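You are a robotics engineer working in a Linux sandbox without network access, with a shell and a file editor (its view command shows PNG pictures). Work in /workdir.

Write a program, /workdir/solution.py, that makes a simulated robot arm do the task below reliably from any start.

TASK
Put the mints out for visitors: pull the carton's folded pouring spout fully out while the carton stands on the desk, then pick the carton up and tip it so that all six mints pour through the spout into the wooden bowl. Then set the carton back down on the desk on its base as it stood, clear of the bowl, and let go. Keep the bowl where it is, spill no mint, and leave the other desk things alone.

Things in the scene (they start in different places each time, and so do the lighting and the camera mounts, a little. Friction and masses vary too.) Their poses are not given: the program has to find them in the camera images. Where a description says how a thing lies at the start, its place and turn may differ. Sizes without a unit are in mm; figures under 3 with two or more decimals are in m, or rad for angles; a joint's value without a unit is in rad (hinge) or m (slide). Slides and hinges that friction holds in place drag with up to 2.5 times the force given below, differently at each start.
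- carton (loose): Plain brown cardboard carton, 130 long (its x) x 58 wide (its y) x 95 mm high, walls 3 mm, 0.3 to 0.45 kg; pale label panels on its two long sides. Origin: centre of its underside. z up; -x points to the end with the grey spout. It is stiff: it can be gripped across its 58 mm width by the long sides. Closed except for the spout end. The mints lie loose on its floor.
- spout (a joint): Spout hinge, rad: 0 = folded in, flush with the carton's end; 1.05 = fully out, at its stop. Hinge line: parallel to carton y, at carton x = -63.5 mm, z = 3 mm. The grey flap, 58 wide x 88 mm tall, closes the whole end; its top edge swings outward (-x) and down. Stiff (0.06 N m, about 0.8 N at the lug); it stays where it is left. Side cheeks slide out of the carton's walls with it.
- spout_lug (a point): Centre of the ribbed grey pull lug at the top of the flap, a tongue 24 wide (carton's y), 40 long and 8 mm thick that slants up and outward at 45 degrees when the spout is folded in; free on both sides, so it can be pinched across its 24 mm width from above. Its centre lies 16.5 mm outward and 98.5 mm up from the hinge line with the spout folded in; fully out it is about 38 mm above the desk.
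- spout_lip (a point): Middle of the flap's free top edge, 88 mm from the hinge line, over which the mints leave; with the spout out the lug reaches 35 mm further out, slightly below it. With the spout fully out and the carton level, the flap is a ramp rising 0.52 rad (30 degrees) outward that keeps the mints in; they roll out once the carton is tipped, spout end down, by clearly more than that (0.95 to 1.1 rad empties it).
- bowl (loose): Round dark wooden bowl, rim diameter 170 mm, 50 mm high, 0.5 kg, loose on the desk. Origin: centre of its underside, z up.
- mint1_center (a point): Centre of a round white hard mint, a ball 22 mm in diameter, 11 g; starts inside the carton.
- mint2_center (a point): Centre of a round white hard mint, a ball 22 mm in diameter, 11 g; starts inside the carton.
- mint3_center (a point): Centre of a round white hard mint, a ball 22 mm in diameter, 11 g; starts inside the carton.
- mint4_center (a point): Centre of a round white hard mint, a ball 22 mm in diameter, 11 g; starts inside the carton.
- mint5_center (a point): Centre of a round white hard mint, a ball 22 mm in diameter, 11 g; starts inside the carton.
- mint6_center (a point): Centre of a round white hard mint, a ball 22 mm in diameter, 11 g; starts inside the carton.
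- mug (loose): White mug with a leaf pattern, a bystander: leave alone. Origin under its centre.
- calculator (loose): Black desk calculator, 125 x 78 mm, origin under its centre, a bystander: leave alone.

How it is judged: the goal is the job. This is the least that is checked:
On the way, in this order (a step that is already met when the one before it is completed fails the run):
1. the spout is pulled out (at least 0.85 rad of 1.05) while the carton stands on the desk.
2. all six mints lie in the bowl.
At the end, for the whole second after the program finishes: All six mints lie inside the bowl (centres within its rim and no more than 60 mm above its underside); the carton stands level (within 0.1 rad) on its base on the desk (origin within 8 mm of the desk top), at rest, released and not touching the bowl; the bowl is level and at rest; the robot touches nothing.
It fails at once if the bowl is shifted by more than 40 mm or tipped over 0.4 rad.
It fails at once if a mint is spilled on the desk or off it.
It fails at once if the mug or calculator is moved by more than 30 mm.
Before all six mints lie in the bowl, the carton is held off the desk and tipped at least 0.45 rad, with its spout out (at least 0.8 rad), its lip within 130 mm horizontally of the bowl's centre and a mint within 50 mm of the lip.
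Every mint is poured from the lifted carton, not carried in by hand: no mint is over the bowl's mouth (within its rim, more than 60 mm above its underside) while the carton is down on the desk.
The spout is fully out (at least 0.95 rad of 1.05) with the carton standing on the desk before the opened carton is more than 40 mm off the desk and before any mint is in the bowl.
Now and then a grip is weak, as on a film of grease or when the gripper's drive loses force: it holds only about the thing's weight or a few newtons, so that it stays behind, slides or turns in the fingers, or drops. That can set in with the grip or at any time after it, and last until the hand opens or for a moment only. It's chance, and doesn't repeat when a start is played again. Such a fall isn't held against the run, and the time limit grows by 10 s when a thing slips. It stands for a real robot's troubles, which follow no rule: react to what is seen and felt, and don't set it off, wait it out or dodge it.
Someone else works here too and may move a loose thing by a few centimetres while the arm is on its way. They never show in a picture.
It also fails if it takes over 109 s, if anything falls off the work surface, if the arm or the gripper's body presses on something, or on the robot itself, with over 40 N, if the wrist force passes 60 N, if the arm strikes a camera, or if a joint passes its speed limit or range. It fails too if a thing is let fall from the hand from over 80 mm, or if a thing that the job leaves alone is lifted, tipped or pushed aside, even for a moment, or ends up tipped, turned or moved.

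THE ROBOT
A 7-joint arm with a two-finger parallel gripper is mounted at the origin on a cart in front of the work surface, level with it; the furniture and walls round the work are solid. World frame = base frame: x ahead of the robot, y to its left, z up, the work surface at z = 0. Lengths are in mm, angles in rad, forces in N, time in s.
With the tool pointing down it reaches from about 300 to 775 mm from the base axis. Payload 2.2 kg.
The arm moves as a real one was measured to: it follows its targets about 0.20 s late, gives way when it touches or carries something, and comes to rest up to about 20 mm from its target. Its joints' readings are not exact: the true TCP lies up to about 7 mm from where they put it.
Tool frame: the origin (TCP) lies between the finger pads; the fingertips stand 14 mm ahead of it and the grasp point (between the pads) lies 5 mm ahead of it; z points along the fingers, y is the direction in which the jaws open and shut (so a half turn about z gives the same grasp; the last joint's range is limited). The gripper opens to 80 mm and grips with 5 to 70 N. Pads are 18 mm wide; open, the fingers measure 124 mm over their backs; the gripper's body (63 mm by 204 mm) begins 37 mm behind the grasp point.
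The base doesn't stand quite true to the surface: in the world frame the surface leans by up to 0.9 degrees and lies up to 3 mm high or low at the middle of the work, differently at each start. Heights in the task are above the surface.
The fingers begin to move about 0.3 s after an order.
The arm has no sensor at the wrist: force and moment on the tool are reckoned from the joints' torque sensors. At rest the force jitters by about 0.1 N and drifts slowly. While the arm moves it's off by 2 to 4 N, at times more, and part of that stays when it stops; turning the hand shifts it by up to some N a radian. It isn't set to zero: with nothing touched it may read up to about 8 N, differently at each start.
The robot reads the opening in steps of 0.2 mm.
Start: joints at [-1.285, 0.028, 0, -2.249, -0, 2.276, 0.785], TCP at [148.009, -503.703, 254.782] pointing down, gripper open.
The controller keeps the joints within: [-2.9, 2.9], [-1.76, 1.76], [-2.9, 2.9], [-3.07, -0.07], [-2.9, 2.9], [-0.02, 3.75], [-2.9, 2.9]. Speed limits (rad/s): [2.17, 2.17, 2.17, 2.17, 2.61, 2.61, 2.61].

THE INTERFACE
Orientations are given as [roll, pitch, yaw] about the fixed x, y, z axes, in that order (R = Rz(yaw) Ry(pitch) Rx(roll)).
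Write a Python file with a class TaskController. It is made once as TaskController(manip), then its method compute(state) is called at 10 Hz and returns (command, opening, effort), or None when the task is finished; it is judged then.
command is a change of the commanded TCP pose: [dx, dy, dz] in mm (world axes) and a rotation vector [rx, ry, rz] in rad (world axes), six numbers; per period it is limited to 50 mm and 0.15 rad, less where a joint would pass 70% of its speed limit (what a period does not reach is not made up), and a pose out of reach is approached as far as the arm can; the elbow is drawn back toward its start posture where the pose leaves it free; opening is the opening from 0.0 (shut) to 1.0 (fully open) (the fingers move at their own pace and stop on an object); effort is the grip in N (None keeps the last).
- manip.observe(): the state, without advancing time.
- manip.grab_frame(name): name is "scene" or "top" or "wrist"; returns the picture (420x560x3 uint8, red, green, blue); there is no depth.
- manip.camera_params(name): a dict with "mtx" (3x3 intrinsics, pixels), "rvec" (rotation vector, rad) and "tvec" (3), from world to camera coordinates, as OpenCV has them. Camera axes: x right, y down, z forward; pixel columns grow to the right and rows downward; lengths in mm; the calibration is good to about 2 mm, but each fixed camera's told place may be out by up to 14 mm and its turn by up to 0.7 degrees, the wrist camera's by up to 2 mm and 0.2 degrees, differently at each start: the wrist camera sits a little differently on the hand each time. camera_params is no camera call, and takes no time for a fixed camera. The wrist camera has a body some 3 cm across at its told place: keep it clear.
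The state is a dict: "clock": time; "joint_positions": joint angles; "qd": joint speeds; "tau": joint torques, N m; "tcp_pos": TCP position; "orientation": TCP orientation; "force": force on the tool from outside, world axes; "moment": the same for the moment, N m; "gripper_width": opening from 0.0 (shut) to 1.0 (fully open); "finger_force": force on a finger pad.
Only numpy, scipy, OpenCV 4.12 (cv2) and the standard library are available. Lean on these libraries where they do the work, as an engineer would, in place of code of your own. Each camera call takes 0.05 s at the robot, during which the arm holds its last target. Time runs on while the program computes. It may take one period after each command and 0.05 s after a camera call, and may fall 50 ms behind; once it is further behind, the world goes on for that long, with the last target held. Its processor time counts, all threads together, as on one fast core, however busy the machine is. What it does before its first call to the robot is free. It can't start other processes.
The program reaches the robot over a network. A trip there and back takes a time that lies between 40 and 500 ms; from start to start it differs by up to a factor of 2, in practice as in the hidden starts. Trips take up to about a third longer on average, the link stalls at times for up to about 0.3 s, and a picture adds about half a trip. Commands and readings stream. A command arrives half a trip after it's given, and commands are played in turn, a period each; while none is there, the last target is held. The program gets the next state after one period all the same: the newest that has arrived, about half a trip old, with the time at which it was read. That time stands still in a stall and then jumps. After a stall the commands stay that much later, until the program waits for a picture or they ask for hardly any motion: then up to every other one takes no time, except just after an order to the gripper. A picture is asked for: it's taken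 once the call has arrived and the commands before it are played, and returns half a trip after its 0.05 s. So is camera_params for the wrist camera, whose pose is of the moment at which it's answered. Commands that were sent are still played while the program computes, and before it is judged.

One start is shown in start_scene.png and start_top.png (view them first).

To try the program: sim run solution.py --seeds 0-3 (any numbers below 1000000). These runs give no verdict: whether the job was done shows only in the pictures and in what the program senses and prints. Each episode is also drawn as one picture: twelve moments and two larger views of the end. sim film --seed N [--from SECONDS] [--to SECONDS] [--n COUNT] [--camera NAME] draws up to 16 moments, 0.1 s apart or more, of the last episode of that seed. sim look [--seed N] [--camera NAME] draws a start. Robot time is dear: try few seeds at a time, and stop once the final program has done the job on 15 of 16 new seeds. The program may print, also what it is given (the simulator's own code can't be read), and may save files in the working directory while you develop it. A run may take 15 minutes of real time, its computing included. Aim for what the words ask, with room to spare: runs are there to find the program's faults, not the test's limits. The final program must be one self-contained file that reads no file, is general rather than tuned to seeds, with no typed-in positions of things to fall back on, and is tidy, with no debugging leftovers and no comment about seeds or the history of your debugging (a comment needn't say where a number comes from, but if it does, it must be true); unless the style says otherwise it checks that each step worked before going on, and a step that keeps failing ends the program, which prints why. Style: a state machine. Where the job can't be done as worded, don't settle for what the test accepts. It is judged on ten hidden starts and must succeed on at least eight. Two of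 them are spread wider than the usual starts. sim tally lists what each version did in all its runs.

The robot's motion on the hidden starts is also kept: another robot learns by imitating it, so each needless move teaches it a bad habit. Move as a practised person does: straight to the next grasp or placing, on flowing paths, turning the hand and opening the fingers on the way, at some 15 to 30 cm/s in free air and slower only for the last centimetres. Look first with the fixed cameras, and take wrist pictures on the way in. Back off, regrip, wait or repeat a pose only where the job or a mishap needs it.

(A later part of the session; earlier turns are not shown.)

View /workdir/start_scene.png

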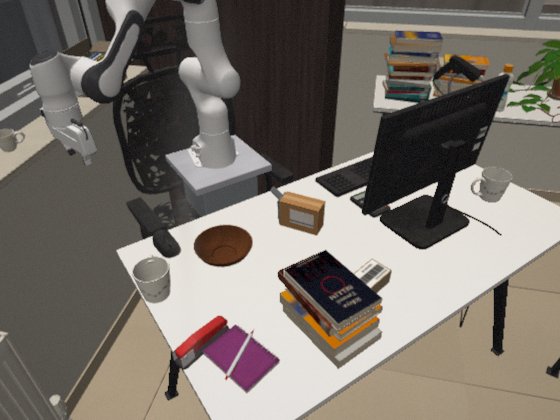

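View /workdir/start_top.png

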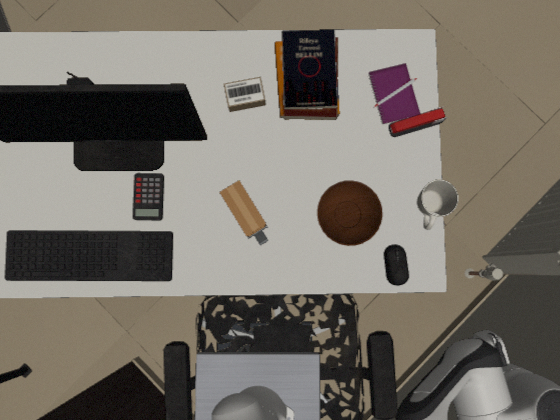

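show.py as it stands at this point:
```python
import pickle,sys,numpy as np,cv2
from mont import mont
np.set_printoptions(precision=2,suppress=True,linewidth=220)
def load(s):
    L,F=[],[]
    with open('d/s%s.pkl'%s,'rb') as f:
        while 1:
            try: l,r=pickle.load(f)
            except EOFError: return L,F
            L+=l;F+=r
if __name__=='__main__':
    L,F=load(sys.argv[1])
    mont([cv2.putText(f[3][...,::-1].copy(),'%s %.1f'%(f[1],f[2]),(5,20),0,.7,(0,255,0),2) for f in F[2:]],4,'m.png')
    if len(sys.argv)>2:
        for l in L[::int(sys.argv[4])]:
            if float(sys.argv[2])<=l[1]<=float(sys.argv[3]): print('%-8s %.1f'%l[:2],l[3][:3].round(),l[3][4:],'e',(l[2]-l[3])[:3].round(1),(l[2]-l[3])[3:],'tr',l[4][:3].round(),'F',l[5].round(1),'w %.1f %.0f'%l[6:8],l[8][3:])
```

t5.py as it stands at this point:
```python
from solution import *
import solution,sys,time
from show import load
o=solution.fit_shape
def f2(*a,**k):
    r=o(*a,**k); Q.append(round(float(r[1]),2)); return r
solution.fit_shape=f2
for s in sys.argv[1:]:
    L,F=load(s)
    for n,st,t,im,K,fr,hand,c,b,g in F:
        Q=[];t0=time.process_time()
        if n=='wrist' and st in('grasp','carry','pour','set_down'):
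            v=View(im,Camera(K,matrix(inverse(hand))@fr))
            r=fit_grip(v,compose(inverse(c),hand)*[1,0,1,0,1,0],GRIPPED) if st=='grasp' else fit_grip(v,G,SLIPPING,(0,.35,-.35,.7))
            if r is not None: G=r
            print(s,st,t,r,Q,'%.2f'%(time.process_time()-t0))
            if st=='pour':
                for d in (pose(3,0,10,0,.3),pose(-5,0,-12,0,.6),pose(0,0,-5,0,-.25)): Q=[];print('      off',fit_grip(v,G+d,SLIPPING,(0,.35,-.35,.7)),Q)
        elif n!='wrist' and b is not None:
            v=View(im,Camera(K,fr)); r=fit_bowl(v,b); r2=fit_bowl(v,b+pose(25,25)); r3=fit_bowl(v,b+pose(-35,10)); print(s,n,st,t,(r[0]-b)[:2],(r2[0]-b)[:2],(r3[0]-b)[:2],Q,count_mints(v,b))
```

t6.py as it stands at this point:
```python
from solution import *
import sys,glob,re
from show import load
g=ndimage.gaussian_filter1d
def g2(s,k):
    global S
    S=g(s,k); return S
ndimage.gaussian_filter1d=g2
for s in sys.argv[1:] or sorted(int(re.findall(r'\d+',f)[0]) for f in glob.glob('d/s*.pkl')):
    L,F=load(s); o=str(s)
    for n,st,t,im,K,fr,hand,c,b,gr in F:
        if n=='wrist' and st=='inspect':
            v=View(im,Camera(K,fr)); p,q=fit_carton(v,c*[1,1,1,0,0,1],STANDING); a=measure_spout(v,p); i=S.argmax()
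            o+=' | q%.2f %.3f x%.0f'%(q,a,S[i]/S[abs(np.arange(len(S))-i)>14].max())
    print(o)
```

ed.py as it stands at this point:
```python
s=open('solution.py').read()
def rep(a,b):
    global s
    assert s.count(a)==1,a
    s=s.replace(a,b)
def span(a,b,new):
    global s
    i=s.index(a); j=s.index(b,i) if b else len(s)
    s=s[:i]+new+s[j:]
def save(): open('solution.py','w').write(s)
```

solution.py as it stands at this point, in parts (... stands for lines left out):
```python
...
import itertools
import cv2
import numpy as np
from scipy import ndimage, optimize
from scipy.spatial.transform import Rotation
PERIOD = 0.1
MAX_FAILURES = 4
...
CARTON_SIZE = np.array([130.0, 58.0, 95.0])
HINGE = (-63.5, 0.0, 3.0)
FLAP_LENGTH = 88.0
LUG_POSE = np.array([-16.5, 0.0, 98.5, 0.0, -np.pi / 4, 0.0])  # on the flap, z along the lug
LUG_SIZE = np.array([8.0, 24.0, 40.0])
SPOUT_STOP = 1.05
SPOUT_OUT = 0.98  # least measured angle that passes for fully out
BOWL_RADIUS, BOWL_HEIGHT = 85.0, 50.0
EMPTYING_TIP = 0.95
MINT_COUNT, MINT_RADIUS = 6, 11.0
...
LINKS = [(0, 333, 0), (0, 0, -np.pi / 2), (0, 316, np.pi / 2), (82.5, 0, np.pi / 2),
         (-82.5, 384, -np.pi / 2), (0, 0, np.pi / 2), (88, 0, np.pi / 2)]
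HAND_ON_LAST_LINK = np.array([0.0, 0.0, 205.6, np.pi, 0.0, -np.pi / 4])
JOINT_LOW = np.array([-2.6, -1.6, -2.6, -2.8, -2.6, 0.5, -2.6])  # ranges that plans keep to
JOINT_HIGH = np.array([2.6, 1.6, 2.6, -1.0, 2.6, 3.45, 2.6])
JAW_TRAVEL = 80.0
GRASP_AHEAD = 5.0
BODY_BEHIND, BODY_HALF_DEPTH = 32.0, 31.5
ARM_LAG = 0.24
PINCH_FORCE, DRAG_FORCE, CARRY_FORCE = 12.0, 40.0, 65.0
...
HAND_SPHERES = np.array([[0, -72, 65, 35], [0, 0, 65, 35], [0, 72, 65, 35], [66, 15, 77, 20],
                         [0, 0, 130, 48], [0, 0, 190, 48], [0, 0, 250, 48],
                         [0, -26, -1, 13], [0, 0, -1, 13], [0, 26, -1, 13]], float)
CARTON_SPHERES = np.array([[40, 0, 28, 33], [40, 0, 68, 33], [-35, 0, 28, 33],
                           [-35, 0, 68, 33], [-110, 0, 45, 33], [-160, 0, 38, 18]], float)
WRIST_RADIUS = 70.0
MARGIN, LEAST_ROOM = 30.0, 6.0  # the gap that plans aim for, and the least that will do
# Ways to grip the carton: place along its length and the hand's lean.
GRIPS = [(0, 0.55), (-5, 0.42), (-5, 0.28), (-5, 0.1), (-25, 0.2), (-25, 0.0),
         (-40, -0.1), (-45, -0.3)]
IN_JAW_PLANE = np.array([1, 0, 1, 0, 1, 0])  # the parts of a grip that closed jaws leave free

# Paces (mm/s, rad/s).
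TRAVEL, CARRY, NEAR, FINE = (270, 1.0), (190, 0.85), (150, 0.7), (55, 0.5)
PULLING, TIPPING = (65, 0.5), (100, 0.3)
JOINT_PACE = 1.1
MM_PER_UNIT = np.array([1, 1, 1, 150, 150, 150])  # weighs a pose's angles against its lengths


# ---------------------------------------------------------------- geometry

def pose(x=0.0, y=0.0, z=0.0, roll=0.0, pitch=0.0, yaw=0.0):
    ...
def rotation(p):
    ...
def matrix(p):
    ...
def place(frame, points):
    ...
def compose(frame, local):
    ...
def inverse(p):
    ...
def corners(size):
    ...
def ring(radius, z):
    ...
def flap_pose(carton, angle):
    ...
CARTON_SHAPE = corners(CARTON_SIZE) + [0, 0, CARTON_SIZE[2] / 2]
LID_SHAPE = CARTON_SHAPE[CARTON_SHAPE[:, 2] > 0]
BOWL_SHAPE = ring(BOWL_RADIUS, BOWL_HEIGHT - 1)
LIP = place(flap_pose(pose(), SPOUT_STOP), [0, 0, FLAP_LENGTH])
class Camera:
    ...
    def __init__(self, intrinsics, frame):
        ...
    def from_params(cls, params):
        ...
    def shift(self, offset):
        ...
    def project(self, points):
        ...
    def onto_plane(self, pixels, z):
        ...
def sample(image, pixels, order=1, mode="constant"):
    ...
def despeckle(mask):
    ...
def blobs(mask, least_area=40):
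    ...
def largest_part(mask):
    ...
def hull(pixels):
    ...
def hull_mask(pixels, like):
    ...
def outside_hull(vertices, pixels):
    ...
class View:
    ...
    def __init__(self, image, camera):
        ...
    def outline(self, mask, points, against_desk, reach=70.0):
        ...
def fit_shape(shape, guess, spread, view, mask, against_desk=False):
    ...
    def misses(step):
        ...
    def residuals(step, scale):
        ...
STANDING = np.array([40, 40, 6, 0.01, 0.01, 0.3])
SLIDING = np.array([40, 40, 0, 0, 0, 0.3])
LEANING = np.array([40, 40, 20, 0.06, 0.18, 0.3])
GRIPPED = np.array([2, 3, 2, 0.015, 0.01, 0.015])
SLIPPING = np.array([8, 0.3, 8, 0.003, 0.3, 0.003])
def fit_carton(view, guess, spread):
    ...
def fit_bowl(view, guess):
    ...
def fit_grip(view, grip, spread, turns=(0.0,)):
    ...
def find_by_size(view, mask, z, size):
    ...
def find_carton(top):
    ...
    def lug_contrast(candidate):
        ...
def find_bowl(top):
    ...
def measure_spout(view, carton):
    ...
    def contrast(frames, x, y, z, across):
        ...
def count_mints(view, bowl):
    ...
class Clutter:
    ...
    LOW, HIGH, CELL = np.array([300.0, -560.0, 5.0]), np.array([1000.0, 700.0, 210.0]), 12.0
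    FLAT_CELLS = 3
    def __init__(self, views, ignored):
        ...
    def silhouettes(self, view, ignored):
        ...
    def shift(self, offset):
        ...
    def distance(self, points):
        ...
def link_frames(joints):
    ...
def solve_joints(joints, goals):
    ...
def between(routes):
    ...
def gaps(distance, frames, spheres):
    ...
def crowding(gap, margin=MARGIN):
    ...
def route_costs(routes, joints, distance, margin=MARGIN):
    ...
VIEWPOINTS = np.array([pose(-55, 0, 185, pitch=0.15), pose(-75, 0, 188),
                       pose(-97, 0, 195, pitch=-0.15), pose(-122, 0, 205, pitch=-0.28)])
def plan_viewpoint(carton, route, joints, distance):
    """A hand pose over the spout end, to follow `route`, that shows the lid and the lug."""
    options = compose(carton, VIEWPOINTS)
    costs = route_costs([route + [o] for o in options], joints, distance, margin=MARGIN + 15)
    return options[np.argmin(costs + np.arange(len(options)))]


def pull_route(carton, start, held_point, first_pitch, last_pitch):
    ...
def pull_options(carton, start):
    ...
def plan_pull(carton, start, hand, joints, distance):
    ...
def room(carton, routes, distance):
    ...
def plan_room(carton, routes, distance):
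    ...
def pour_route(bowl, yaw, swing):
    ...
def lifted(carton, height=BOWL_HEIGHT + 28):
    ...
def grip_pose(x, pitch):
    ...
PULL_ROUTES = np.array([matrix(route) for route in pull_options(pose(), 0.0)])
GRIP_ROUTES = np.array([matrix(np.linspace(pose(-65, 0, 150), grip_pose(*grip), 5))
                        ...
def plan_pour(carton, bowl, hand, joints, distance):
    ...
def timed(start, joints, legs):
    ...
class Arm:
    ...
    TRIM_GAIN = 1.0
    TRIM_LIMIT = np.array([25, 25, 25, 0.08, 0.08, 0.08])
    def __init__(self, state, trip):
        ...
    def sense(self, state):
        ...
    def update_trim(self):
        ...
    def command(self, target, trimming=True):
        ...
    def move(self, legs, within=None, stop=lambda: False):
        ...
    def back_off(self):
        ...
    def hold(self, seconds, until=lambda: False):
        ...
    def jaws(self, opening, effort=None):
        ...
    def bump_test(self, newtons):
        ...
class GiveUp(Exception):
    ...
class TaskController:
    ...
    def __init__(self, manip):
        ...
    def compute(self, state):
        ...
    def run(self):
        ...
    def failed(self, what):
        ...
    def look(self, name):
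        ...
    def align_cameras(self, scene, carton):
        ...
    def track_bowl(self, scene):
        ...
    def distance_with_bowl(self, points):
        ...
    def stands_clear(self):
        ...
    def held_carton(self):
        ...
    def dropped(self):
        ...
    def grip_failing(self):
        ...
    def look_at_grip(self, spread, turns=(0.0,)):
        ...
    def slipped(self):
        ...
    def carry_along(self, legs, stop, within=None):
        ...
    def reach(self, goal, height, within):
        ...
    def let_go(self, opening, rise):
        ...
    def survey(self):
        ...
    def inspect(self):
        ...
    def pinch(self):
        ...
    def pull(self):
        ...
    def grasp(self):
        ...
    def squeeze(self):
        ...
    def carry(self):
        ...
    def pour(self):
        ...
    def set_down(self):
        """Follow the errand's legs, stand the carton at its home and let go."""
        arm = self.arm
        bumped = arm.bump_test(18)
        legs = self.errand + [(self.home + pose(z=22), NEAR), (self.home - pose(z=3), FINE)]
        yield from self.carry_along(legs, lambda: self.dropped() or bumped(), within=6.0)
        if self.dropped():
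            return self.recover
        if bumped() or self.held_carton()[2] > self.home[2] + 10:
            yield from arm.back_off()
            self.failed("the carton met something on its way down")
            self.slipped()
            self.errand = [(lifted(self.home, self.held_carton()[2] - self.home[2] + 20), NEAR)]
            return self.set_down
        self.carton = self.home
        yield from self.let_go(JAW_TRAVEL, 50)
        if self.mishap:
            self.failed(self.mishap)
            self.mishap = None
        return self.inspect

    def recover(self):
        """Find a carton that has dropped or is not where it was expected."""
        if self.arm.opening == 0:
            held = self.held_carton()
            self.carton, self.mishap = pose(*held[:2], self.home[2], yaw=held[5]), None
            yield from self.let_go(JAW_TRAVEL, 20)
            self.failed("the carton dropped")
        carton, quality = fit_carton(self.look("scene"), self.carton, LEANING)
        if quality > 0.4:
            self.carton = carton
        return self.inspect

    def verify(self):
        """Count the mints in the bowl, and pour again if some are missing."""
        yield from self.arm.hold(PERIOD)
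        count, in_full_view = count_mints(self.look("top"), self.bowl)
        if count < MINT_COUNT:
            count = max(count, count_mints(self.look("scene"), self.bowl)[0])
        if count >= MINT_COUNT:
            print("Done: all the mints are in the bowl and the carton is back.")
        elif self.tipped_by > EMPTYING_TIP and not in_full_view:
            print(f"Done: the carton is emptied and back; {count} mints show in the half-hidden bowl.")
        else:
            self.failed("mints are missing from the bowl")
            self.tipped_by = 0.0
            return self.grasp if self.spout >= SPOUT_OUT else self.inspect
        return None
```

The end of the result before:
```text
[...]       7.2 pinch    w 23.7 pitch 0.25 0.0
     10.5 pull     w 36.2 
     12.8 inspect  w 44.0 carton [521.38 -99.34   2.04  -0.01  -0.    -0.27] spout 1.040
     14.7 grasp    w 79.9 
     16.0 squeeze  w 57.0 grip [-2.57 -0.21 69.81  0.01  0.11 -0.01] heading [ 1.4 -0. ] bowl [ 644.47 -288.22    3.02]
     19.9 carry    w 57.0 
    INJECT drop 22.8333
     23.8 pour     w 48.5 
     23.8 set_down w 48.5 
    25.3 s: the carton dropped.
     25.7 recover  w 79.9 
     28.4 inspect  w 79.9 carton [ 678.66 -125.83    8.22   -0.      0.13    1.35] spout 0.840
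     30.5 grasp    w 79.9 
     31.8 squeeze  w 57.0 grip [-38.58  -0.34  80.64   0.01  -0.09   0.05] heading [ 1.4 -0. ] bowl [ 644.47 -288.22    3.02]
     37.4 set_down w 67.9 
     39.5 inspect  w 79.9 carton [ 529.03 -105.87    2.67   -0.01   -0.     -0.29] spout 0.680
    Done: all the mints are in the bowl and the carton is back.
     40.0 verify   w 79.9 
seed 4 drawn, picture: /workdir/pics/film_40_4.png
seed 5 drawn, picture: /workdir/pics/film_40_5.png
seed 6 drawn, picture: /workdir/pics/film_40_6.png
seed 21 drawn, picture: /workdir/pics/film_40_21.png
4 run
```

```bash
cd /workdir; python3 show.py 4 28.4 33 3 | cut -c1-140; python3 show.py 6 57 61.5 3 | cut -c1-140; python3 t5.py 6 5| grep -v -e scene -e top -e off; python3 t6.py 5 4 6 21 100 101 102 103 104 28; python3 show.py 5 11 12.3 2 | cut -c1-140
```

View /workdir/m.png

View /workdir/pics/film_40_21.png

```text
set_down 28.6 [ 622. -106.   77.] [0.11 0.6 ] e [-0.1 -0.1 -1.3] [0.   0.01 0.  ] tr [ 9.  5. -1.] F [-0.2 -0.6  0.5] w 57.0 65 [-1.83 -0.08
set_down 28.9 [ 622. -106.  104.] [0.11 0.6 ] e [ -0.    0.2 -28.9] [-0.    0.01 -0.  ] tr [ 9.  5. -1.] F [-0.2 -0.8  0.4] w 57.0 65 [-1.83
set_down 29.2 [620. -97. 141.] [0.1  0.56] e [  2.4  -9.1 -65. ] [-0.01  0.01  0.04] tr [ 9.  5. -0.] F [ 0.9 -0.5 -5.6] w 57.0 65 [-1.82 -0
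set_down 29.5 [612. -53. 150.] [0.1  0.38] e [ 16.8 -53.2 -54.3] [-0.01 -0.    0.21] tr [9. 5. 1.] F [ 0.5 -1.2 -5.6] w 57.0 65 [-1.81 -0.07
set_down 29.8 [601.   3. 150.] [0.1  0.14] e [ 29.6 -94.6 -17.6] [-0.01 -0.01  0.37] tr [8. 5. 3.] F [ 2.8 -1.9 -3.8] w 57.0 65 [-1.82 -0.06
set_down 30.1 [592.  48. 141.] [ 0.1  -0.05] e [ 30.3 -84.1  -3.3] [-0.01 -0.01  0.36] tr [7. 5. 3.] F [ 0.9 -1.5 -5. ] w 57.0 65 [-1.86 -0.
set_down 30.4 [590.  59. 108.] [ 0.1  -0.09] e [ 19.1 -37.7  28.9] [-0.    0.    0.18] tr [6. 5. 5.] F [ 2.3 -1.1 -6.3] w 57.0 65 [-1.9   0.
set_down 30.7 [590.  60.  82.] [ 0.1  -0.09] e [ 6.2 -3.2 45.6] [-0.01  0.01  0.04] tr [4. 5. 5.] F [ 1.   0.4 -4.6] w 57.0 65 [-1.94  0.02 
set_down 31.0 [590.  60.  70.] [ 0.1  -0.09] e [-0.9 -0.8 29.4] [-0.02  0.01  0.  ] tr [4. 5. 5.] F [ 0.1 -2.7 -5.6] w 57.0 65 [-1.97  0.03 
set_down 31.3 [590.  60.  69.] [ 0.1  -0.09] e [-2.6 -1.5  6.4] [-0.02  0.01 -0.  ] tr [5. 5. 5.] F [-8.5 -4.7 25. ] w 57.0 65 [-1.97  0.03 
set_down 31.6 [590.  60.  97.] [ 0.1  -0.09] e [ -1.4  -1.1 -21.4] [-0.02  0.   -0.  ] tr [5. 5. 5.] F [-1.5 -2.9 -0. ] w 57.0 65 [-1.97  0.
set_down 32.3 [590.  59. 117.] [ 0.1  -0.09] e [ 4.5  0.7 -9.6] [-0.01 -0.02 -0.01] tr [4. 5. 8.] F [ 0.3  0.2 -5.1] w 57.0 65 [-1.97  0.03 
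set_down 32.6 [590.  59.  96.] [ 0.09 -0.09] e [ 5.  -0.2 18.9] [-0.01 -0.01 -0.01] tr [3. 5. 8.] F [ 0.3 -0.8 -5.9] w 57.0 65 [-1.97  0.03 
set_down 32.9 [590.  60.  76.] [ 0.09 -0.09] e [ 1.7 -0.3 36.1] [-0.    0.   -0.01] tr [2. 5. 8.] F [ 0.2 -1.6 -3.8] w 57.0 65 [-1.98  0.03 
pour     57.0 [639. -18. 154.] [-0.2  1.2] e [ 1.2 -2.9 -5.4] [0.   0.01 0.02] tr [10.  2.  5.] F [-5.  -0.8 -4. ] w 57.0 65 [-1.91  0.14  2
pour     57.3 [637. -21. 155.] [-0.26  1.2 ] e [ 2.4  0.1 -6.2] [0.   0.07 0.02] tr [9. 3. 7.] F [-4.9 -0.5 -4.1] w 57.0 65 [-1.91  0.15  2.
pour     57.6 [636. -26. 156.] [-0.34  1.2 ] e [ 4.6  6.1 -7.2] [0.   0.14 0.01] tr [9. 4. 8.] F [-5.5 -1.6 -4.4] w 57.0 65 [-1.91  0.17  2.
pour     57.9 [634. -31. 157.] [-0.43  1.2 ] e [ 7.9  9.3 -5.8] [0.01 0.17 0.01] tr [8. 3. 9.] F [-4.2  0.1 -4.6] w 57.0 65 [-1.91  0.25  2.
pour     58.2 [631. -37. 161.] [-0.52  1.2 ] e [10.5  8.7 -5.8] [0.01 0.17 0.  ] tr [ 7.  4. 10.] F [-5.   0.4 -4.6] w 57.0 65 [-1.92  0.36 
pour     58.5 [629. -44. 167.] [-0.61  1.2 ] e [ 10.8  10.4 -10.8] [ 0.01  0.16 -0.  ] tr [ 5.  4. 10.] F [-4.9 -0.6 -4.9] w 57.0 65 [-1.93 
pour     58.8 [626. -51. 174.] [-0.7  1.2] e [ 10.8  11.7 -15.3] [ 0.01  0.17 -0.01] tr [ 3.  4. 11.] F [-4.4  0.3 -5.8] w 57.0 65 [-1.94  0
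pour     59.1 [623. -59. 180.] [-0.79  1.2 ] e [ 10.4  12.  -16.3] [ 0.01  0.16 -0.01] tr [ 2.  4. 12.] F [-3.2 -1.  -5.4] w 57.0 65 [-1.95 
pour     59.4 [620. -67. 185.] [-0.88  1.2 ] e [ 10.4  13.4 -14.5] [ 0.01  0.16 -0.01] tr [ 1.  4. 13.] F [-3.4 -0.2 -5.2] w 57.0 65 [-1.95 
pour     59.7 [616. -76. 190.] [-0.97  1.2 ] e [  9.3  14.4 -12. ] [ 0.01  0.16 -0.01] tr [-0.  5. 14.] F [-3.8 -1.3 -4.2] w 57.0 65 [-1.95 
pour     60.0 [614. -82. 193.] [-1.04  1.2 ] e [ 6.3 12.8 -8.6] [ 0.01  0.14 -0.01] tr [-1.  5. 15.] F [-2.3  0.3 -5.1] w 57.0 65 [-1.95  0.
pour     60.3 [613. -84. 194.] [-1.06  1.2 ] e [ 0.8  6.3 -1.6] [ 0.01  0.08 -0.01] tr [-1.  5. 15.] F [-3.6  0.6 -6. ] w 57.0 65 [-1.95  0.
pour     60.6 [613. -84. 194.] [-1.06  1.2 ] e [-3.7 -0.2  3.9] [ 0.01  0.02 -0.01] tr [-1.  5. 15.] F [-4.2  0.9 -5.6] w 57.0 65 [-1.96  1.
set_down 61.5 [614. -82. 194.] [-1.04  1.2 ] e [-4.8 -1.4  4.6] [ 0.01 -0.01 -0.01] tr [ 0.  5. 14.] F [-3.2  1.1 -5.2] w 57.0 65 [-1.96  1.
5 | q1.00 0.115 x6 | q0.94 1.150 x1 | q1.00 1.045 x5
4 | q1.00 0.120 x9 | q1.00 1.045 x6 | q0.26 0.050 x1 | q1.00 0.730 x7 | q1.00 0.715 x2 | q1.00 1.045 x6 | q1.00 1.045 x5
6 | q1.00 0.040 x71 | q1.00 1.040 x7 | q1.00 0.875 x1 | q1.00 0.960 x7 | q1.00 0.960 x7 | q1.00 1.040 x7 | q1.00 1.045 x7
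21 | q1.00 0.030 x62 | q1.00 1.040 x6 | q0.72 0.005 x1 | q1.00 0.680 x2
100 | q0.88 0.070 x19 | q1.00 0.065 x19 | q1.00 1.050 x6 | q1.00 1.050 x6
101 | q1.00 0.070 x15 | q1.00 1.050 x6 | q1.00 1.055 x6
102 | q1.00 0.025 x61 | q1.00 1.055 x8 | q1.00 1.050 x10 | q1.00 1.055 x11
103 | q1.00 0.030 x68 | q1.00 1.045 x6 | q1.00 1.045 x6 | q1.00 1.045 x6
104 | q1.00 0.055 x28 | q1.00 1.040 x6 | q1.00 1.045 x6
28 | q0.89 0.010 x37 | q1.00 1.080 x19 | q1.00 1.080 x20
inspect  11.0 [ 514. -276.  200.] [-0.27  0.02] e [-18.7  -6.2 -77.7] [-0.    0.28 -0.01] tr [-0.  1. -1.] F [-0.6 -4.6 -0.5] w 44.0 0 [-2.1
inspect  11.2 [ 514. -276.  202.] [-0.28  0.02] e [ -4.2  -4.  -37.5] [ 0.01  0.14 -0.01] tr [-1.  1. -0.] F [-0.5 -4.8  0.3] w 44.0 0 [-2.1
inspect  11.4 [ 514. -276.  202.] [-0.28  0.02] e [  1.3  -3.2 -10.9] [ 0.01  0.04 -0.  ] tr [-1.  1. -0.] F [-1.3 -3.1 -0.8] w 44.0 0 [-2.2
grasp    12.0 [ 515. -276.  202.] [-0.28  0.02] e [-0.7 -1.  -5.2] [ 0.01  0.01 -0.  ] tr [-1.  1.  0.] F [-3.2 -3.8 -1.5] w 44.0 0 [-2.24  
Traceback (most recent call last):
  File "/workdir/t5.py", line 14, in <module>
    r=fit_grip(v,compose(inverse(c),hand)*[1,0,1,0,1,0],GRIPPED) if st=='grasp' else fit_grip(v,G,SLIPPING,(0,.35,-.35,.7))
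                                                                                                ^
NameError: name 'G' is not defined. Did you mean: 'g'?
```

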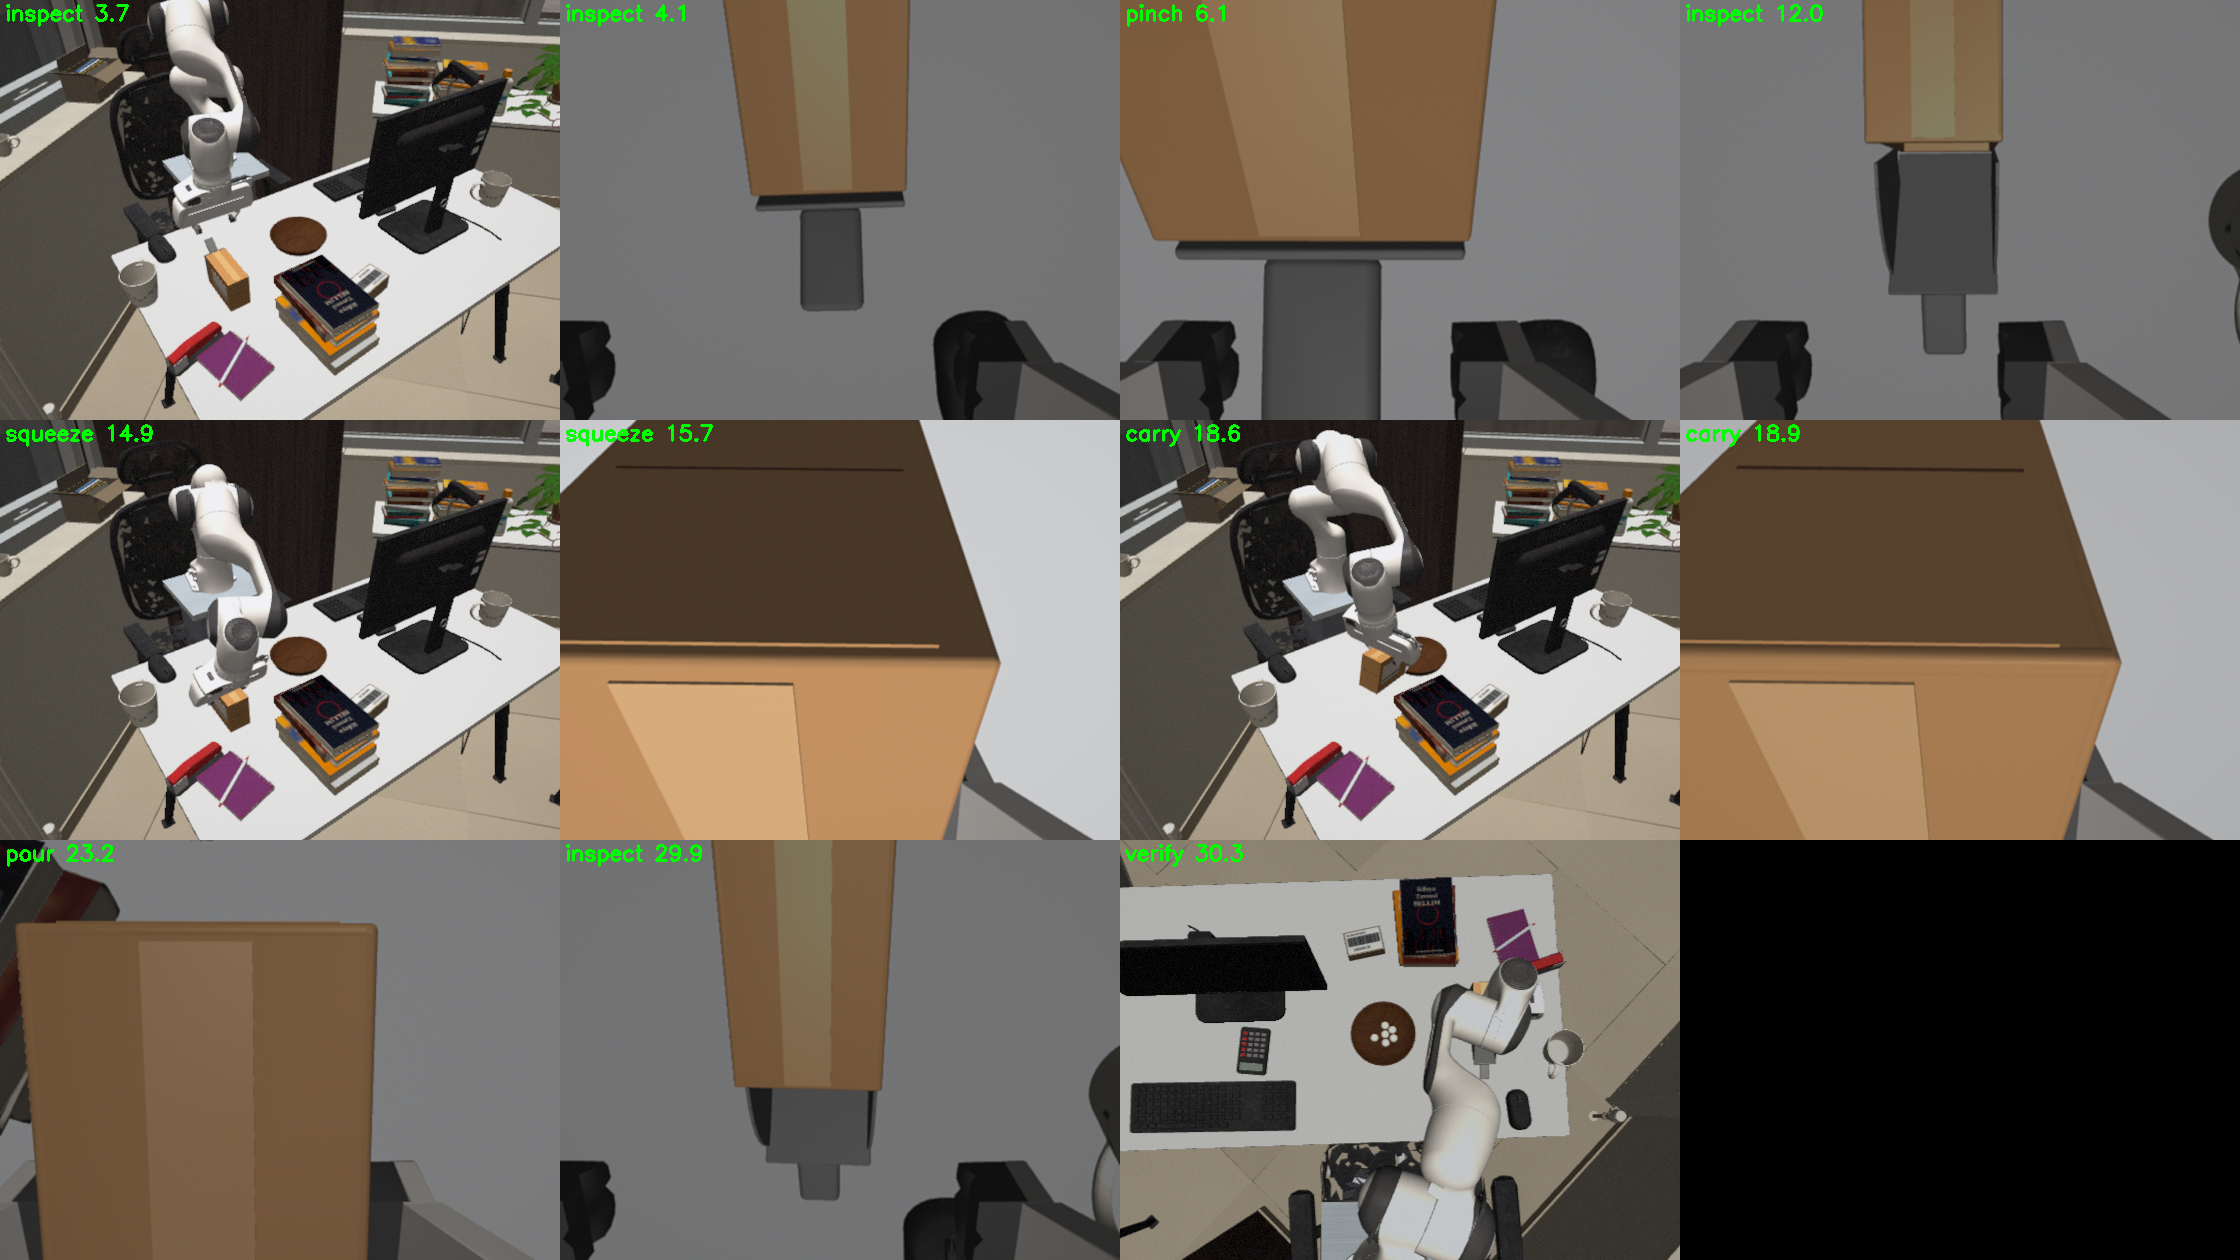

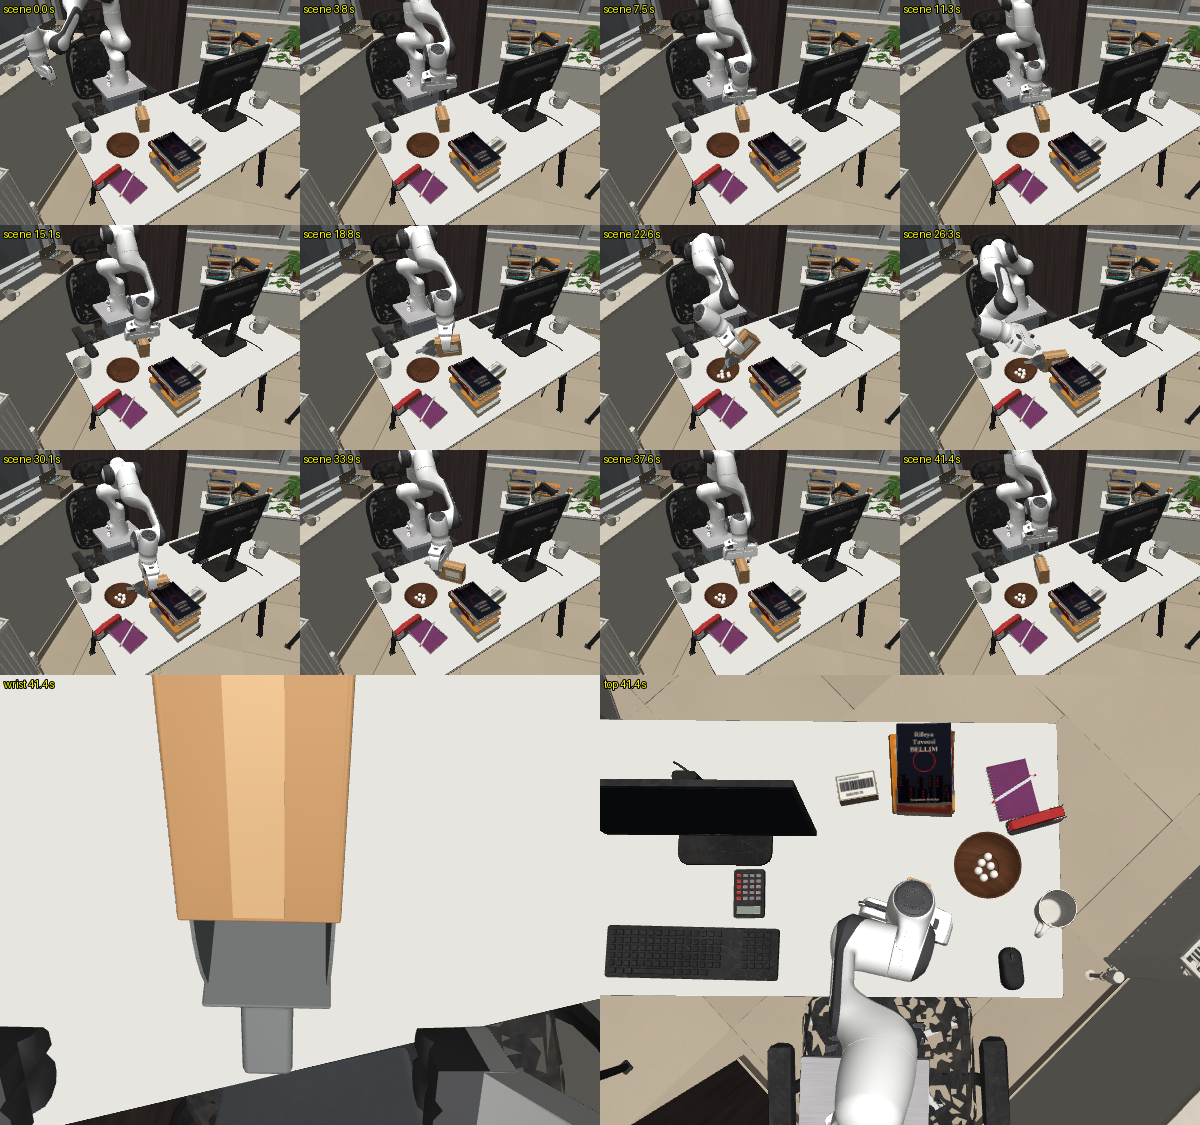

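```bash
cd /workdir; sed -i "s/'grasp'/'squeeze'/g" t5.py; python3 t5.py 6 5 21| grep -v -e scene -e top -e off
python3 - <<'E'
from ed import *
rep("costs + np.arange(len(options))","costs + 5 * np.arange(len(options))")
rep("PULLING, TIPPING = (65, 0.5), (100, 0.3)","PULLING, TIPPING, LANDING = (65, 0.5), (100, 0.3), (40, 0.5)")
rep("(self.home + pose(z=22), NEAR), (self.home - pose(z=3), FINE)","(self.home + pose(z=22), NEAR), (self.home - pose(z=3), LANDING)")
rep("if bumped() or self.held_carton()[2] >","if self.held_carton()[2] >")
span("        if self.arm.opening == 0:","    def verify",'''        guesses = [lifted(self.carton, 0)]
        if self.arm.opening == 0:
            held = self.held_carton()
            guesses = np.linspace(pose(*held[:2], self.home[2], yaw=held[5]), guesses[0], 3)
            self.mishap = None
            yield from self.let_go(JAW_TRAVEL, 20)
            self.failed("the carton dropped")
        scene = self.look("scene")
        self.carton = guesses[0]
        for guess in guesses:
            carton, quality = fit_carton(scene, fit_carton(scene, guess, SLIDING)[0], SLIDING)
            if quality > 0.4:
                self.carton = carton
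                break
        return self.inspect

''')
save()
E
cat > t9.py <<'E'
from solution import *
import glob,re,sys
from show import load
for s in sys.argv[1:] or sorted(int(re.findall(r'\d+',f)[0]) for f in glob.glob('d/s*.pkl')):
    L,F=load(s); c=find_carton(View(F[0][3],Camera(*F[0][4:6]))); o=str(s); cam=Camera(*F[1][4:6])
    c0=fit_carton(View(F[1][3],cam),c,SLIDING)[0]; b0=fit_bowl(View(F[1][3],cam),find_bowl(View(F[0][3],Camera(*F[0][4:6]))))[0]
    for f in F[2:]:
        if f[0]=='scene' and f[1] in('inspect','recover'):
            v=View(f[3],cam if f[1]=='inspect' else Camera(*f[4:6])); p,q=fit_carton(v,fit_carton(v,f[7],SLIDING)[0],SLIDING); o+=' %s %s %.2f'%(f[1],(p-c0*(f[1]=='inspect'))[[0,1,5]],q)
        if f[0]=='scene' and f[1]=='carry': r=fit_bowl(View(f[3],cam),b0); o+=' bowl %s %.1f'%((r[0]-b0)[:2],r[1])
    print(o)
E
python3 t9.py; sed -n '/^class TaskController/,$p' solution.py; awk 'length>100{print FILENAME": "FNR}' solution.py; wc -l solution.py
```

```text
6 squeeze 16.875 [-1.73  0.61 68.45 -0.    0.11 -0.  ] [1.0] 0.04
6 carry 20.7917 [-1.8   0.51 68.39 -0.    0.11 -0.  ] [1.0] 0.04
6 pour 23.15 None [0.0, 0.0, 0.0, 0.0] 0.22
6 squeeze 30.9167 [-25.57   1.3   68.45  -0.     0.01  -0.01] [1.0] 0.04
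6 squeeze 53.5167 [-24.83   1.3   67.54  -0.     0.01  -0.03] [1.0] 0.04
6 carry 56.925 [-24.8    1.29  67.88  -0.     0.    -0.03] [0.98] 0.04
6 pour 61.3 None [0.06, 0.05, 0.03, 0.03] 0.13
5 squeeze 15.6583 [ 5.87  0.55 81.41  0.01  0.41  0.01] [1.0] 0.05
5 carry 18.9417 [ 5.82  0.67 81.42  0.01  0.41  0.01] [1.0] 0.04
5 pour 23.2083 [ 4.27  0.81 84.55  0.01 -0.17 -0.  ] [0.93] 0.07
21 squeeze 16.0333 [-2.57 -0.21 69.81  0.01  0.11 -0.01] [1.0] 0.04
21 carry 19.9333 [-2.62 -0.34 69.71  0.01  0.11 -0.01] [0.99] 0.03
21 pour 23.8417 None [0.0, 0.02, 0.08, 0.0] 0.25
21 squeeze 31.7583 [-38.6   -0.35  80.6    0.01  -0.1    0.05] [0.81] 0.04
0 inspect [-0.32  0.07 -0.  ] 0.79 bowl [-0.19 -0.64] 1.0 recover [582.13  26.51  -0.51] 0.77 bowl [ 0.07 -0.63] 1.0
1 inspect [ 0.17 -0.02 -0.  ] 1.00 bowl [-0.45 -1.47] 1.0
2 inspect [-0.05  0.05 -0.  ] 0.92 bowl [ 0.55 -1.21] 1.0
3 inspect [ 0.26 -0.1   0.  ] 0.84 bowl [0. 0.] 0.0
4 inspect [ 0.01  0.08 -0.  ] 0.95 recover [615.42 -88.04   1.28] 0.44 recover [590.78 -59.1    0.93] 0.47 bowl [ 0.71 -1.  ] 1.0
5 inspect [-0.07  0.02  0.  ] 0.97 bowl [-0.43 -1.17] 1.0
6 inspect [ 0.   -0.11  0.  ] 0.96 bowl [ 0.4  -0.44] 1.0 recover [579.45  83.65   1.61] 0.85 bowl [ 1.18 -5.18] 1.0
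14 inspect [-0.03  0.07  0.  ] 0.82 bowl [-0.04 -0.03] 1.0
21 inspect [-0.05  0.04 -0.  ] 0.81 bowl [ 0.4  -0.41] 1.0 recover [ 676.69 -111.51    1.22] 0.72
28 inspect [ 0.01 -0.09  0.  ] 0.68 bowl [ 0.38 -0.53] 1.0
35 inspect [-0.05  0.01 -0.01] 1.00 bowl [ 0.87 -2.23] 1.0
37 inspect [-0.21  0.18 -0.  ] 0.86 bowl [-0.81  0.71] 1.0
61 inspect [ 0.03 -0.08  0.  ] 0.88 bowl [-0.42  0.04] 1.0
63 inspect [-0.14 -0.   -0.  ] 1.00 bowl [ 1.29 -1.02] 1.0
82 inspect [-0.2  -0.01 -0.  ] 0.92 bowl [ 0.19 -2.08] 1.0
100 inspect [-0.08  0.04  0.  ] 0.98 bowl [ 0.1  -0.02] 1.0
101 inspect [ 0.11 -0.07  0.  ] 0.82 bowl [-1.31 -1.97] 1.0
102 inspect [ 0.02 -0.46  0.01] 0.95 bowl [ 0.84 -0.95] 1.0
103 inspect [-0.17  0.05 -0.  ] 0.76 bowl [-3.92 -3.25] 0.9
104 inspect [ 0.19 -0.2   0.  ] 0.87 bowl [ 1.26 -0.2 ] 1.0
class TaskController:
    """A state machine. Each state is a generator of commands that returns the next state.

    survey > inspect > pinch > pull > inspect > grasp > carry > pour > set_down > verify

    A carton that shifts in the fingers is set down and taken again; one that drops
    is looked for in `recover`. Both lead back to `inspect`, which decides what is left.
    """

    def __init__(self, manip):
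        self.manip = manip
        self.cameras = {name: Camera.from_params(manip.camera_params(name))
                        for name in ("top", "scene")}
        self.arm = self.wrist = self.clutter = None
        self.carton = self.bowl = self.home = None
        self.scene_carton = None  # as the scene camera first saw it, until the cameras are aligned
        self.spout = 0.0
        self.way_out = []  # legs that take the hand clear before it travels
        self.errand = None  # legs that bring the held carton back over its home
        self.last_pitch = None  # of the hand, at the end of the pull
        self.grip = None  # the hand's pose on the carton
        self.heading = None  # yaw and swing of the pour
        self.tipped_by = 0.0
        self.mishap = None  # counted once the carton is safely down
        self.failures = {}
        self.commands = self.run()

    def compute(self, state):
        if self.arm:
            self.arm.sense(state)
        return next(self.commands, None)

    def run(self):
        try:
            self.survey()
            state = self.inspect
            while state:
                state = yield from state()
        except GiveUp as reason:
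            print(f"Stopped: {reason}.")

    # -- helpers

    def failed(self, what):
        self.failures[what] = self.failures.get(what, 0) + 1
        if self.failures[what] >= MAX_FAILURES:
            raise GiveUp(f"{what}, {MAX_FAILURES} times")
        print(f"{self.arm.clock:.1f} s: {what}.")

    def look(self, name):
        image = self.manip.grab_frame(name)
        self.arm.sense(self.manip.observe())
        if name == "wrist":
            return View(image, Camera(self.wrist.intrinsics,
                                      matrix(self.arm.hand) @ self.wrist.frame))
        return View(image, self.cameras[name])

    def align_cameras(self, scene, carton):
        """Shift all that the fixed cameras tell, so that it agrees with the wrist camera."""
        seen, quality = fit_carton(scene, pose(*carton[:2], yaw=carton[5]), SLIDING)
        moved = seen - self.scene_carton if quality > 0.4 else pose()
        offset = (carton - self.carton - moved)[:3]
        for thing in (*self.cameras.values(), self.clutter):
            thing.shift(offset)
        self.bowl[:3] += offset
        self.scene_carton = None

    def track_bowl(self, scene):
        """Follow the bowl if it has been moved. Returns whether it has."""
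        bowl, quality = fit_bowl(scene, self.bowl)
        moved = quality > 0.7 and np.linalg.norm(bowl - self.bowl) > 12
        if moved:
            self.bowl = bowl
        return moved

    def distance_with_bowl(self, points):
        """Distance to the clutter or the bowl, whichever is nearer."""
        offset = points - self.bowl[:3]
        beside = np.linalg.norm(offset[..., :2], axis=-1) - BOWL_RADIUS
        to_bowl = np.hypot(beside.clip(0), (offset[..., 2] - BOWL_HEIGHT).clip(0))
        return np.minimum(to_bowl, self.clutter.distance(points))

    def stands_clear(self):
        """Whether the carton stands level and neither it nor its spout touches the bowl."""
        lug = compose(flap_pose(self.carton, self.spout), LUG_POSE)
        axis = np.linspace(lug[:2], place(self.carton, [45, 0, 0])[:2], 10)
        gap = np.linalg.norm(axis - self.bowl[:2], axis=1).min() - BOWL_RADIUS
        return np.abs(self.carton[3:5]).max() < 0.06 and gap > CARTON_SIZE[1] / 2

    def held_carton(self):
        return compose(self.arm.hand, inverse(self.grip))

    def dropped(self):
        return self.arm.width < CARTON_SIZE[1] - 8

    def grip_failing(self):
        return self.dropped() or self.arm.squeeze < CARRY_FORCE / 2

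    def look_at_grip(self, spread, turns=(0.0,)):
        view = self.look("wrist")
        view.camera = self.wrist
        return fit_grip(view, self.grip, spread, turns)

    def slipped(self):
        """Measure the grip afresh. Returns whether the carton has shifted in the fingers."""
        grip = self.look_at_grip(SLIPPING, turns=(0.0, 0.35, -0.35, 0.7))
        if grip is None:
            return True
        shift, self.grip = grip - self.grip, grip
        return np.linalg.norm(shift[:3]) > 5 or abs(shift[4]) > 0.08

    def carry_along(self, legs, stop, within=None):
        """Move through poses of the held carton."""
        grip = self.grip * IN_JAW_PLANE
        legs = [(compose(carton, grip), pace) for carton, pace in legs]
        return (yield from self.arm.move(legs, within, stop))

    def reach(self, goal, height, within):
        """Come down on a goal from `height` above it. False if the hand bumps on the way."""
        legs = [(goal + pose(z=height), NEAR), (goal + pose(z=20), NEAR), (goal, FINE)]
        reached = yield from self.arm.move(legs, within, self.arm.bump_test(12))
        if not reached:
            yield from self.arm.back_off()
        return reached

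    def let_go(self, opening, rise):
        yield from self.arm.jaws(opening)
        if not (yield from self.arm.hold(2.0, lambda: self.arm.width > opening - 14)):
            raise GiveUp("the fingers do not open")
        self.way_out = [(self.arm.target + pose(z=rise), NEAR)]

    # -- states

    def survey(self):
        """Find the carton, the bowl and the clutter with the fixed cameras."""
        asked = self.manip.observe()["clock"]
        self.wrist = Camera.from_params(self.manip.camera_params("wrist"))
        state = self.manip.observe()
        self.arm = Arm(state, trip=min(state["clock"] - asked, 0.5))
        self.wrist.frame = matrix(inverse(self.arm.hand)) @ self.wrist.frame
        top, scene = self.look("top"), self.look("scene")
        self.carton, self.bowl = find_carton(top), find_bowl(top)
        if self.carton is None or self.bowl is None:
            raise GiveUp("the carton or the bowl is not to be seen")
        scene.camera.shift((self.bowl - fit_bowl(scene, self.bowl)[0])[:3])
        self.scene_carton = fit_carton(scene, self.carton, SLIDING)[0]
        lug = place(compose(flap_pose(self.carton, 0.1), LUG_POSE), corners(LUG_SIZE + 10))
        self.clutter = Clutter([top, scene], [place(self.carton, CARTON_SHAPE), lug,
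                                              place(self.bowl, BOWL_SHAPE)])

    def inspect(self):
        """Measure the carton and its spout from above, and decide what is left to do."""
        arm = self.arm
        route = [arm.target] + [goal for goal, _ in self.way_out]
        viewpoint = plan_viewpoint(lifted(self.carton, 0), route, arm.joints, self.clutter.distance)
        yield from arm.move(self.way_out + [(viewpoint, TRAVEL)])
        self.way_out = []
        if self.scene_carton is None:
            scene = None
            yield from arm.hold(0.3)
        else:
            scene = self.look("scene")
        wrist = self.look("wrist")
        carton, quality = fit_carton(wrist, self.carton * [1, 1, 1, 0, 0, 1], STANDING)
        if quality < 0.75 and self.grip is not None:
            carton, quality = fit_carton(wrist, self.carton, LEANING)
        if quality < 0.6:
            self.failed("the carton is not where it was seen")
            return self.recover
        if scene:
            self.align_cameras(scene, carton)
        self.carton, self.spout = carton, measure_spout(wrist, carton)
        if self.grip is not None and not self.stands_clear():
            self.errand = [(lifted(carton), NEAR), (lifted(self.home), CARRY)]
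            return self.grasp
        self.home, self.errand = carton, None
        if self.tipped_by:
            return self.verify
        if self.spout >= SPOUT_OUT:
            return self.grasp
        pull_room = room(carton, PULL_ROUTES, self.distance_with_bowl)
        if pull_room < min(LEAST_ROOM, room(carton, GRIP_ROUTES, self.distance_with_bowl)):
            self.failed("there is no room to pull the spout")
            self.home = plan_room(carton, PULL_ROUTES, self.distance_with_bowl)
            self.errand = [(lifted(carton, 22), FINE), (lifted(self.home, 22), NEAR)]
            return self.grasp
        if self.last_pitch is not None:
            self.failed("the spout is not fully out")
        return self.pinch

    def pinch(self):
        """Take the lug between the fingertips."""
        arm = self.arm
        route = plan_pull(self.carton, self.spout, arm.target, arm.joints, self.distance_with_bowl)
        arm.opening = LUG_SIZE[1] + 26
        if (yield from self.reach(route[0], max(25, CARTON_SIZE[2] + 25 - route[0][2]), 4.5)):
            yield from arm.jaws(0.0, PINCH_FORCE)
            carton, quality = fit_carton(self.look("wrist"), self.carton, STANDING / 3)
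            if quality > 0.6:
                self.carton = carton
            yield from arm.hold(1.5, lambda: arm.squeeze > 3 or arm.width < LUG_SIZE[1] / 2)
            if abs(arm.width - LUG_SIZE[1]) < 4:
                self.last_pitch = route[-1][4]
                return self.pull
        yield from self.let_go(max(arm.width, LUG_SIZE[1]) + 22, 40)
        self.failed("the fingers missed the lug")
        return self.inspect

    def pull(self):
        """Swing the spout out to its stop; draw the carton out by it if it is too hemmed in to grip."""
        arm = self.arm
        pinched = place(arm.hand, [0, 0, -GRASP_AHEAD])
        held_point = place(inverse(flap_pose(self.carton, self.spout)), pinched) * [1, 0, 1]
        route = pull_route(self.carton, self.spout, held_point, arm.target[4], self.last_pitch)
        bumped = arm.bump_test(18)
        legs = [(goal, PULLING) for goal in route[1:]]
        pulled = yield from arm.move(legs, 3.5, lambda: bumped() or arm.width < LUG_SIZE[1] - 8)
        if pulled and room(self.carton, GRIP_ROUTES, self.distance_with_bowl) < LEAST_ROOM:
            hold = compose(inverse(self.carton), arm.target + pose(z=5))
            self.carton = plan_room(self.carton, GRIP_ROUTES, self.distance_with_bowl)
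            arm.effort = DRAG_FORCE
            yield from arm.move([(compose(self.carton, hold), PULLING)], 8.0, bumped)
        if bumped():
            yield from arm.back_off()
        yield from self.let_go(LUG_SIZE[1] + 20, max(30, CARTON_SIZE[2] + 10 - arm.target[2]))
        return self.inspect

    def grasp(self):
        """Bring the fingers round the carton's long sides, in a way that suits the pour."""
        arm = self.arm
        arm.opening = JAW_TRAVEL
        grip, self.heading = plan_pour(self.carton, self.bowl, arm.target, arm.joints,
                                       self.clutter.distance)
        if (yield from self.reach(compose(self.carton, grip), 45, 6.0)):
            return self.squeeze
        yield from self.let_go(JAW_TRAVEL, 50)
        self.failed("the hand bumped on its way to the carton")
        return self.inspect

    def squeeze(self):
        """Close the fingers on the carton and measure how they hold it."""
        arm = self.arm
        yield from arm.jaws(0.0, CARRY_FORCE)
        self.track_bowl(self.look("scene"))
        yield from arm.hold(1.5, lambda: arm.squeeze > 5 or self.dropped())
        self.grip = compose(inverse(self.carton), arm.hand) * IN_JAW_PLANE
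        grip = self.look_at_grip(GRIPPED)
        on_carton = grip is not None and abs(arm.width - CARTON_SIZE[1]) < 4
        if on_carton and not self.grip_failing():
            self.grip = grip
            return self.set_down if self.errand else self.carry
        yield from self.let_go(JAW_TRAVEL, 50)
        self.failed("the fingers have no firm hold of the carton")
        return self.squeeze if on_carton else self.inspect

    def carry(self):
        """Bring the lip over the bowl, then check the grip and the bowl's place."""
        ready = pour_route(self.bowl, *self.heading)[0]
        legs = [(lifted(self.carton), NEAR), (ready, CARRY)]
        arrived = yield from self.carry_along(legs, self.grip_failing)
        if self.dropped():
            return self.recover
        bowl_moved = arrived and self.track_bowl(self.look("scene"))
        if self.slipped() or not arrived or self.grip_failing():
            self.errand, self.mishap = [(lifted(self.home), CARRY)], "the grip gave way"
            return self.set_down
        if bowl_moved:
            ready = pour_route(self.bowl, *self.heading)[0]
            yield from self.carry_along([(ready, NEAR)], self.grip_failing)
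        return self.pour

    def pour(self):
        """Tip the carton about its lip until it is empty."""
        ready, *tipping = pour_route(self.bowl, *self.heading)
        if (yield from self.carry_along([(c, TIPPING) for c in tipping], self.grip_failing)):
            yield from self.arm.hold(0.4, self.grip_failing)
        if not self.dropped() and self.slipped():
            self.mishap = "the grip gave way"
        self.tipped_by = max(-self.held_carton()[4], -ready[4])
        back = [c + pose(z=8) for c in tipping[::-1] if -c[4] < self.tipped_by - 0.1]
        self.errand = [(c, CARRY) for c in back + [ready, lifted(self.home)]]
        return self.set_down

    def set_down(self):
        """Follow the errand's legs, stand the carton at its home and let go."""
        arm = self.arm
        bumped = arm.bump_test(18)
        legs = self.errand + [(self.home + pose(z=22), NEAR), (self.home - pose(z=3), LANDING)]
        yield from self.carry_along(legs, lambda: self.dropped() or bumped(), within=6.0)
        if self.dropped():
            return self.recover
        if self.held_carton()[2] > self.home[2] + 10:
            yield from arm.back_off()
            self.failed("the carton met something on its way down")
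            self.slipped()
            self.errand = [(lifted(self.home, self.held_carton()[2] - self.home[2] + 20), NEAR)]
            return self.set_down
        self.carton = self.home
        yield from self.let_go(JAW_TRAVEL, 50)
        if self.mishap:
            self.failed(self.mishap)
            self.mishap = None
        return self.inspect

    def recover(self):
        """Find a carton that has dropped or is not where it was expected."""
        guesses = [lifted(self.carton, 0)]
        if self.arm.opening == 0:
            held = self.held_carton()
            guesses = np.linspace(pose(*held[:2], self.home[2], yaw=held[5]), guesses[0], 3)
            self.mishap = None
            yield from self.let_go(JAW_TRAVEL, 20)
            self.failed("the carton dropped")
        scene = self.look("scene")
        self.carton = guesses[0]
        for guess in guesses:
            carton, quality = fit_carton(scene, fit_carton(scene, guess, SLIDING)[0], SLIDING)
            if quality > 0.4:
                self.carton = carton
                break
        return self.inspect

    def verify(self):
        """Count the mints in the bowl, and pour again if some are missing."""
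        yield from self.arm.hold(PERIOD)
        count, in_full_view = count_mints(self.look("top"), self.bowl)
        if count < MINT_COUNT:
            count = max(count, count_mints(self.look("scene"), self.bowl)[0])
        if count >= MINT_COUNT:
            print("Done: all the mints are in the bowl and the carton is back.")
        elif self.tipped_by > EMPTYING_TIP and not in_full_view:
            print(f"Done: the carton is emptied and back; {count} mints show in the half-hidden bowl.")
        else:
            self.failed("mints are missing from the bowl")
            self.tipped_by = 0.0
            return self.grasp if self.spout >= SPOUT_OUT else self.inspect
        return None
solution.py: 881
solution.py: 1003
1008 solution.py
```

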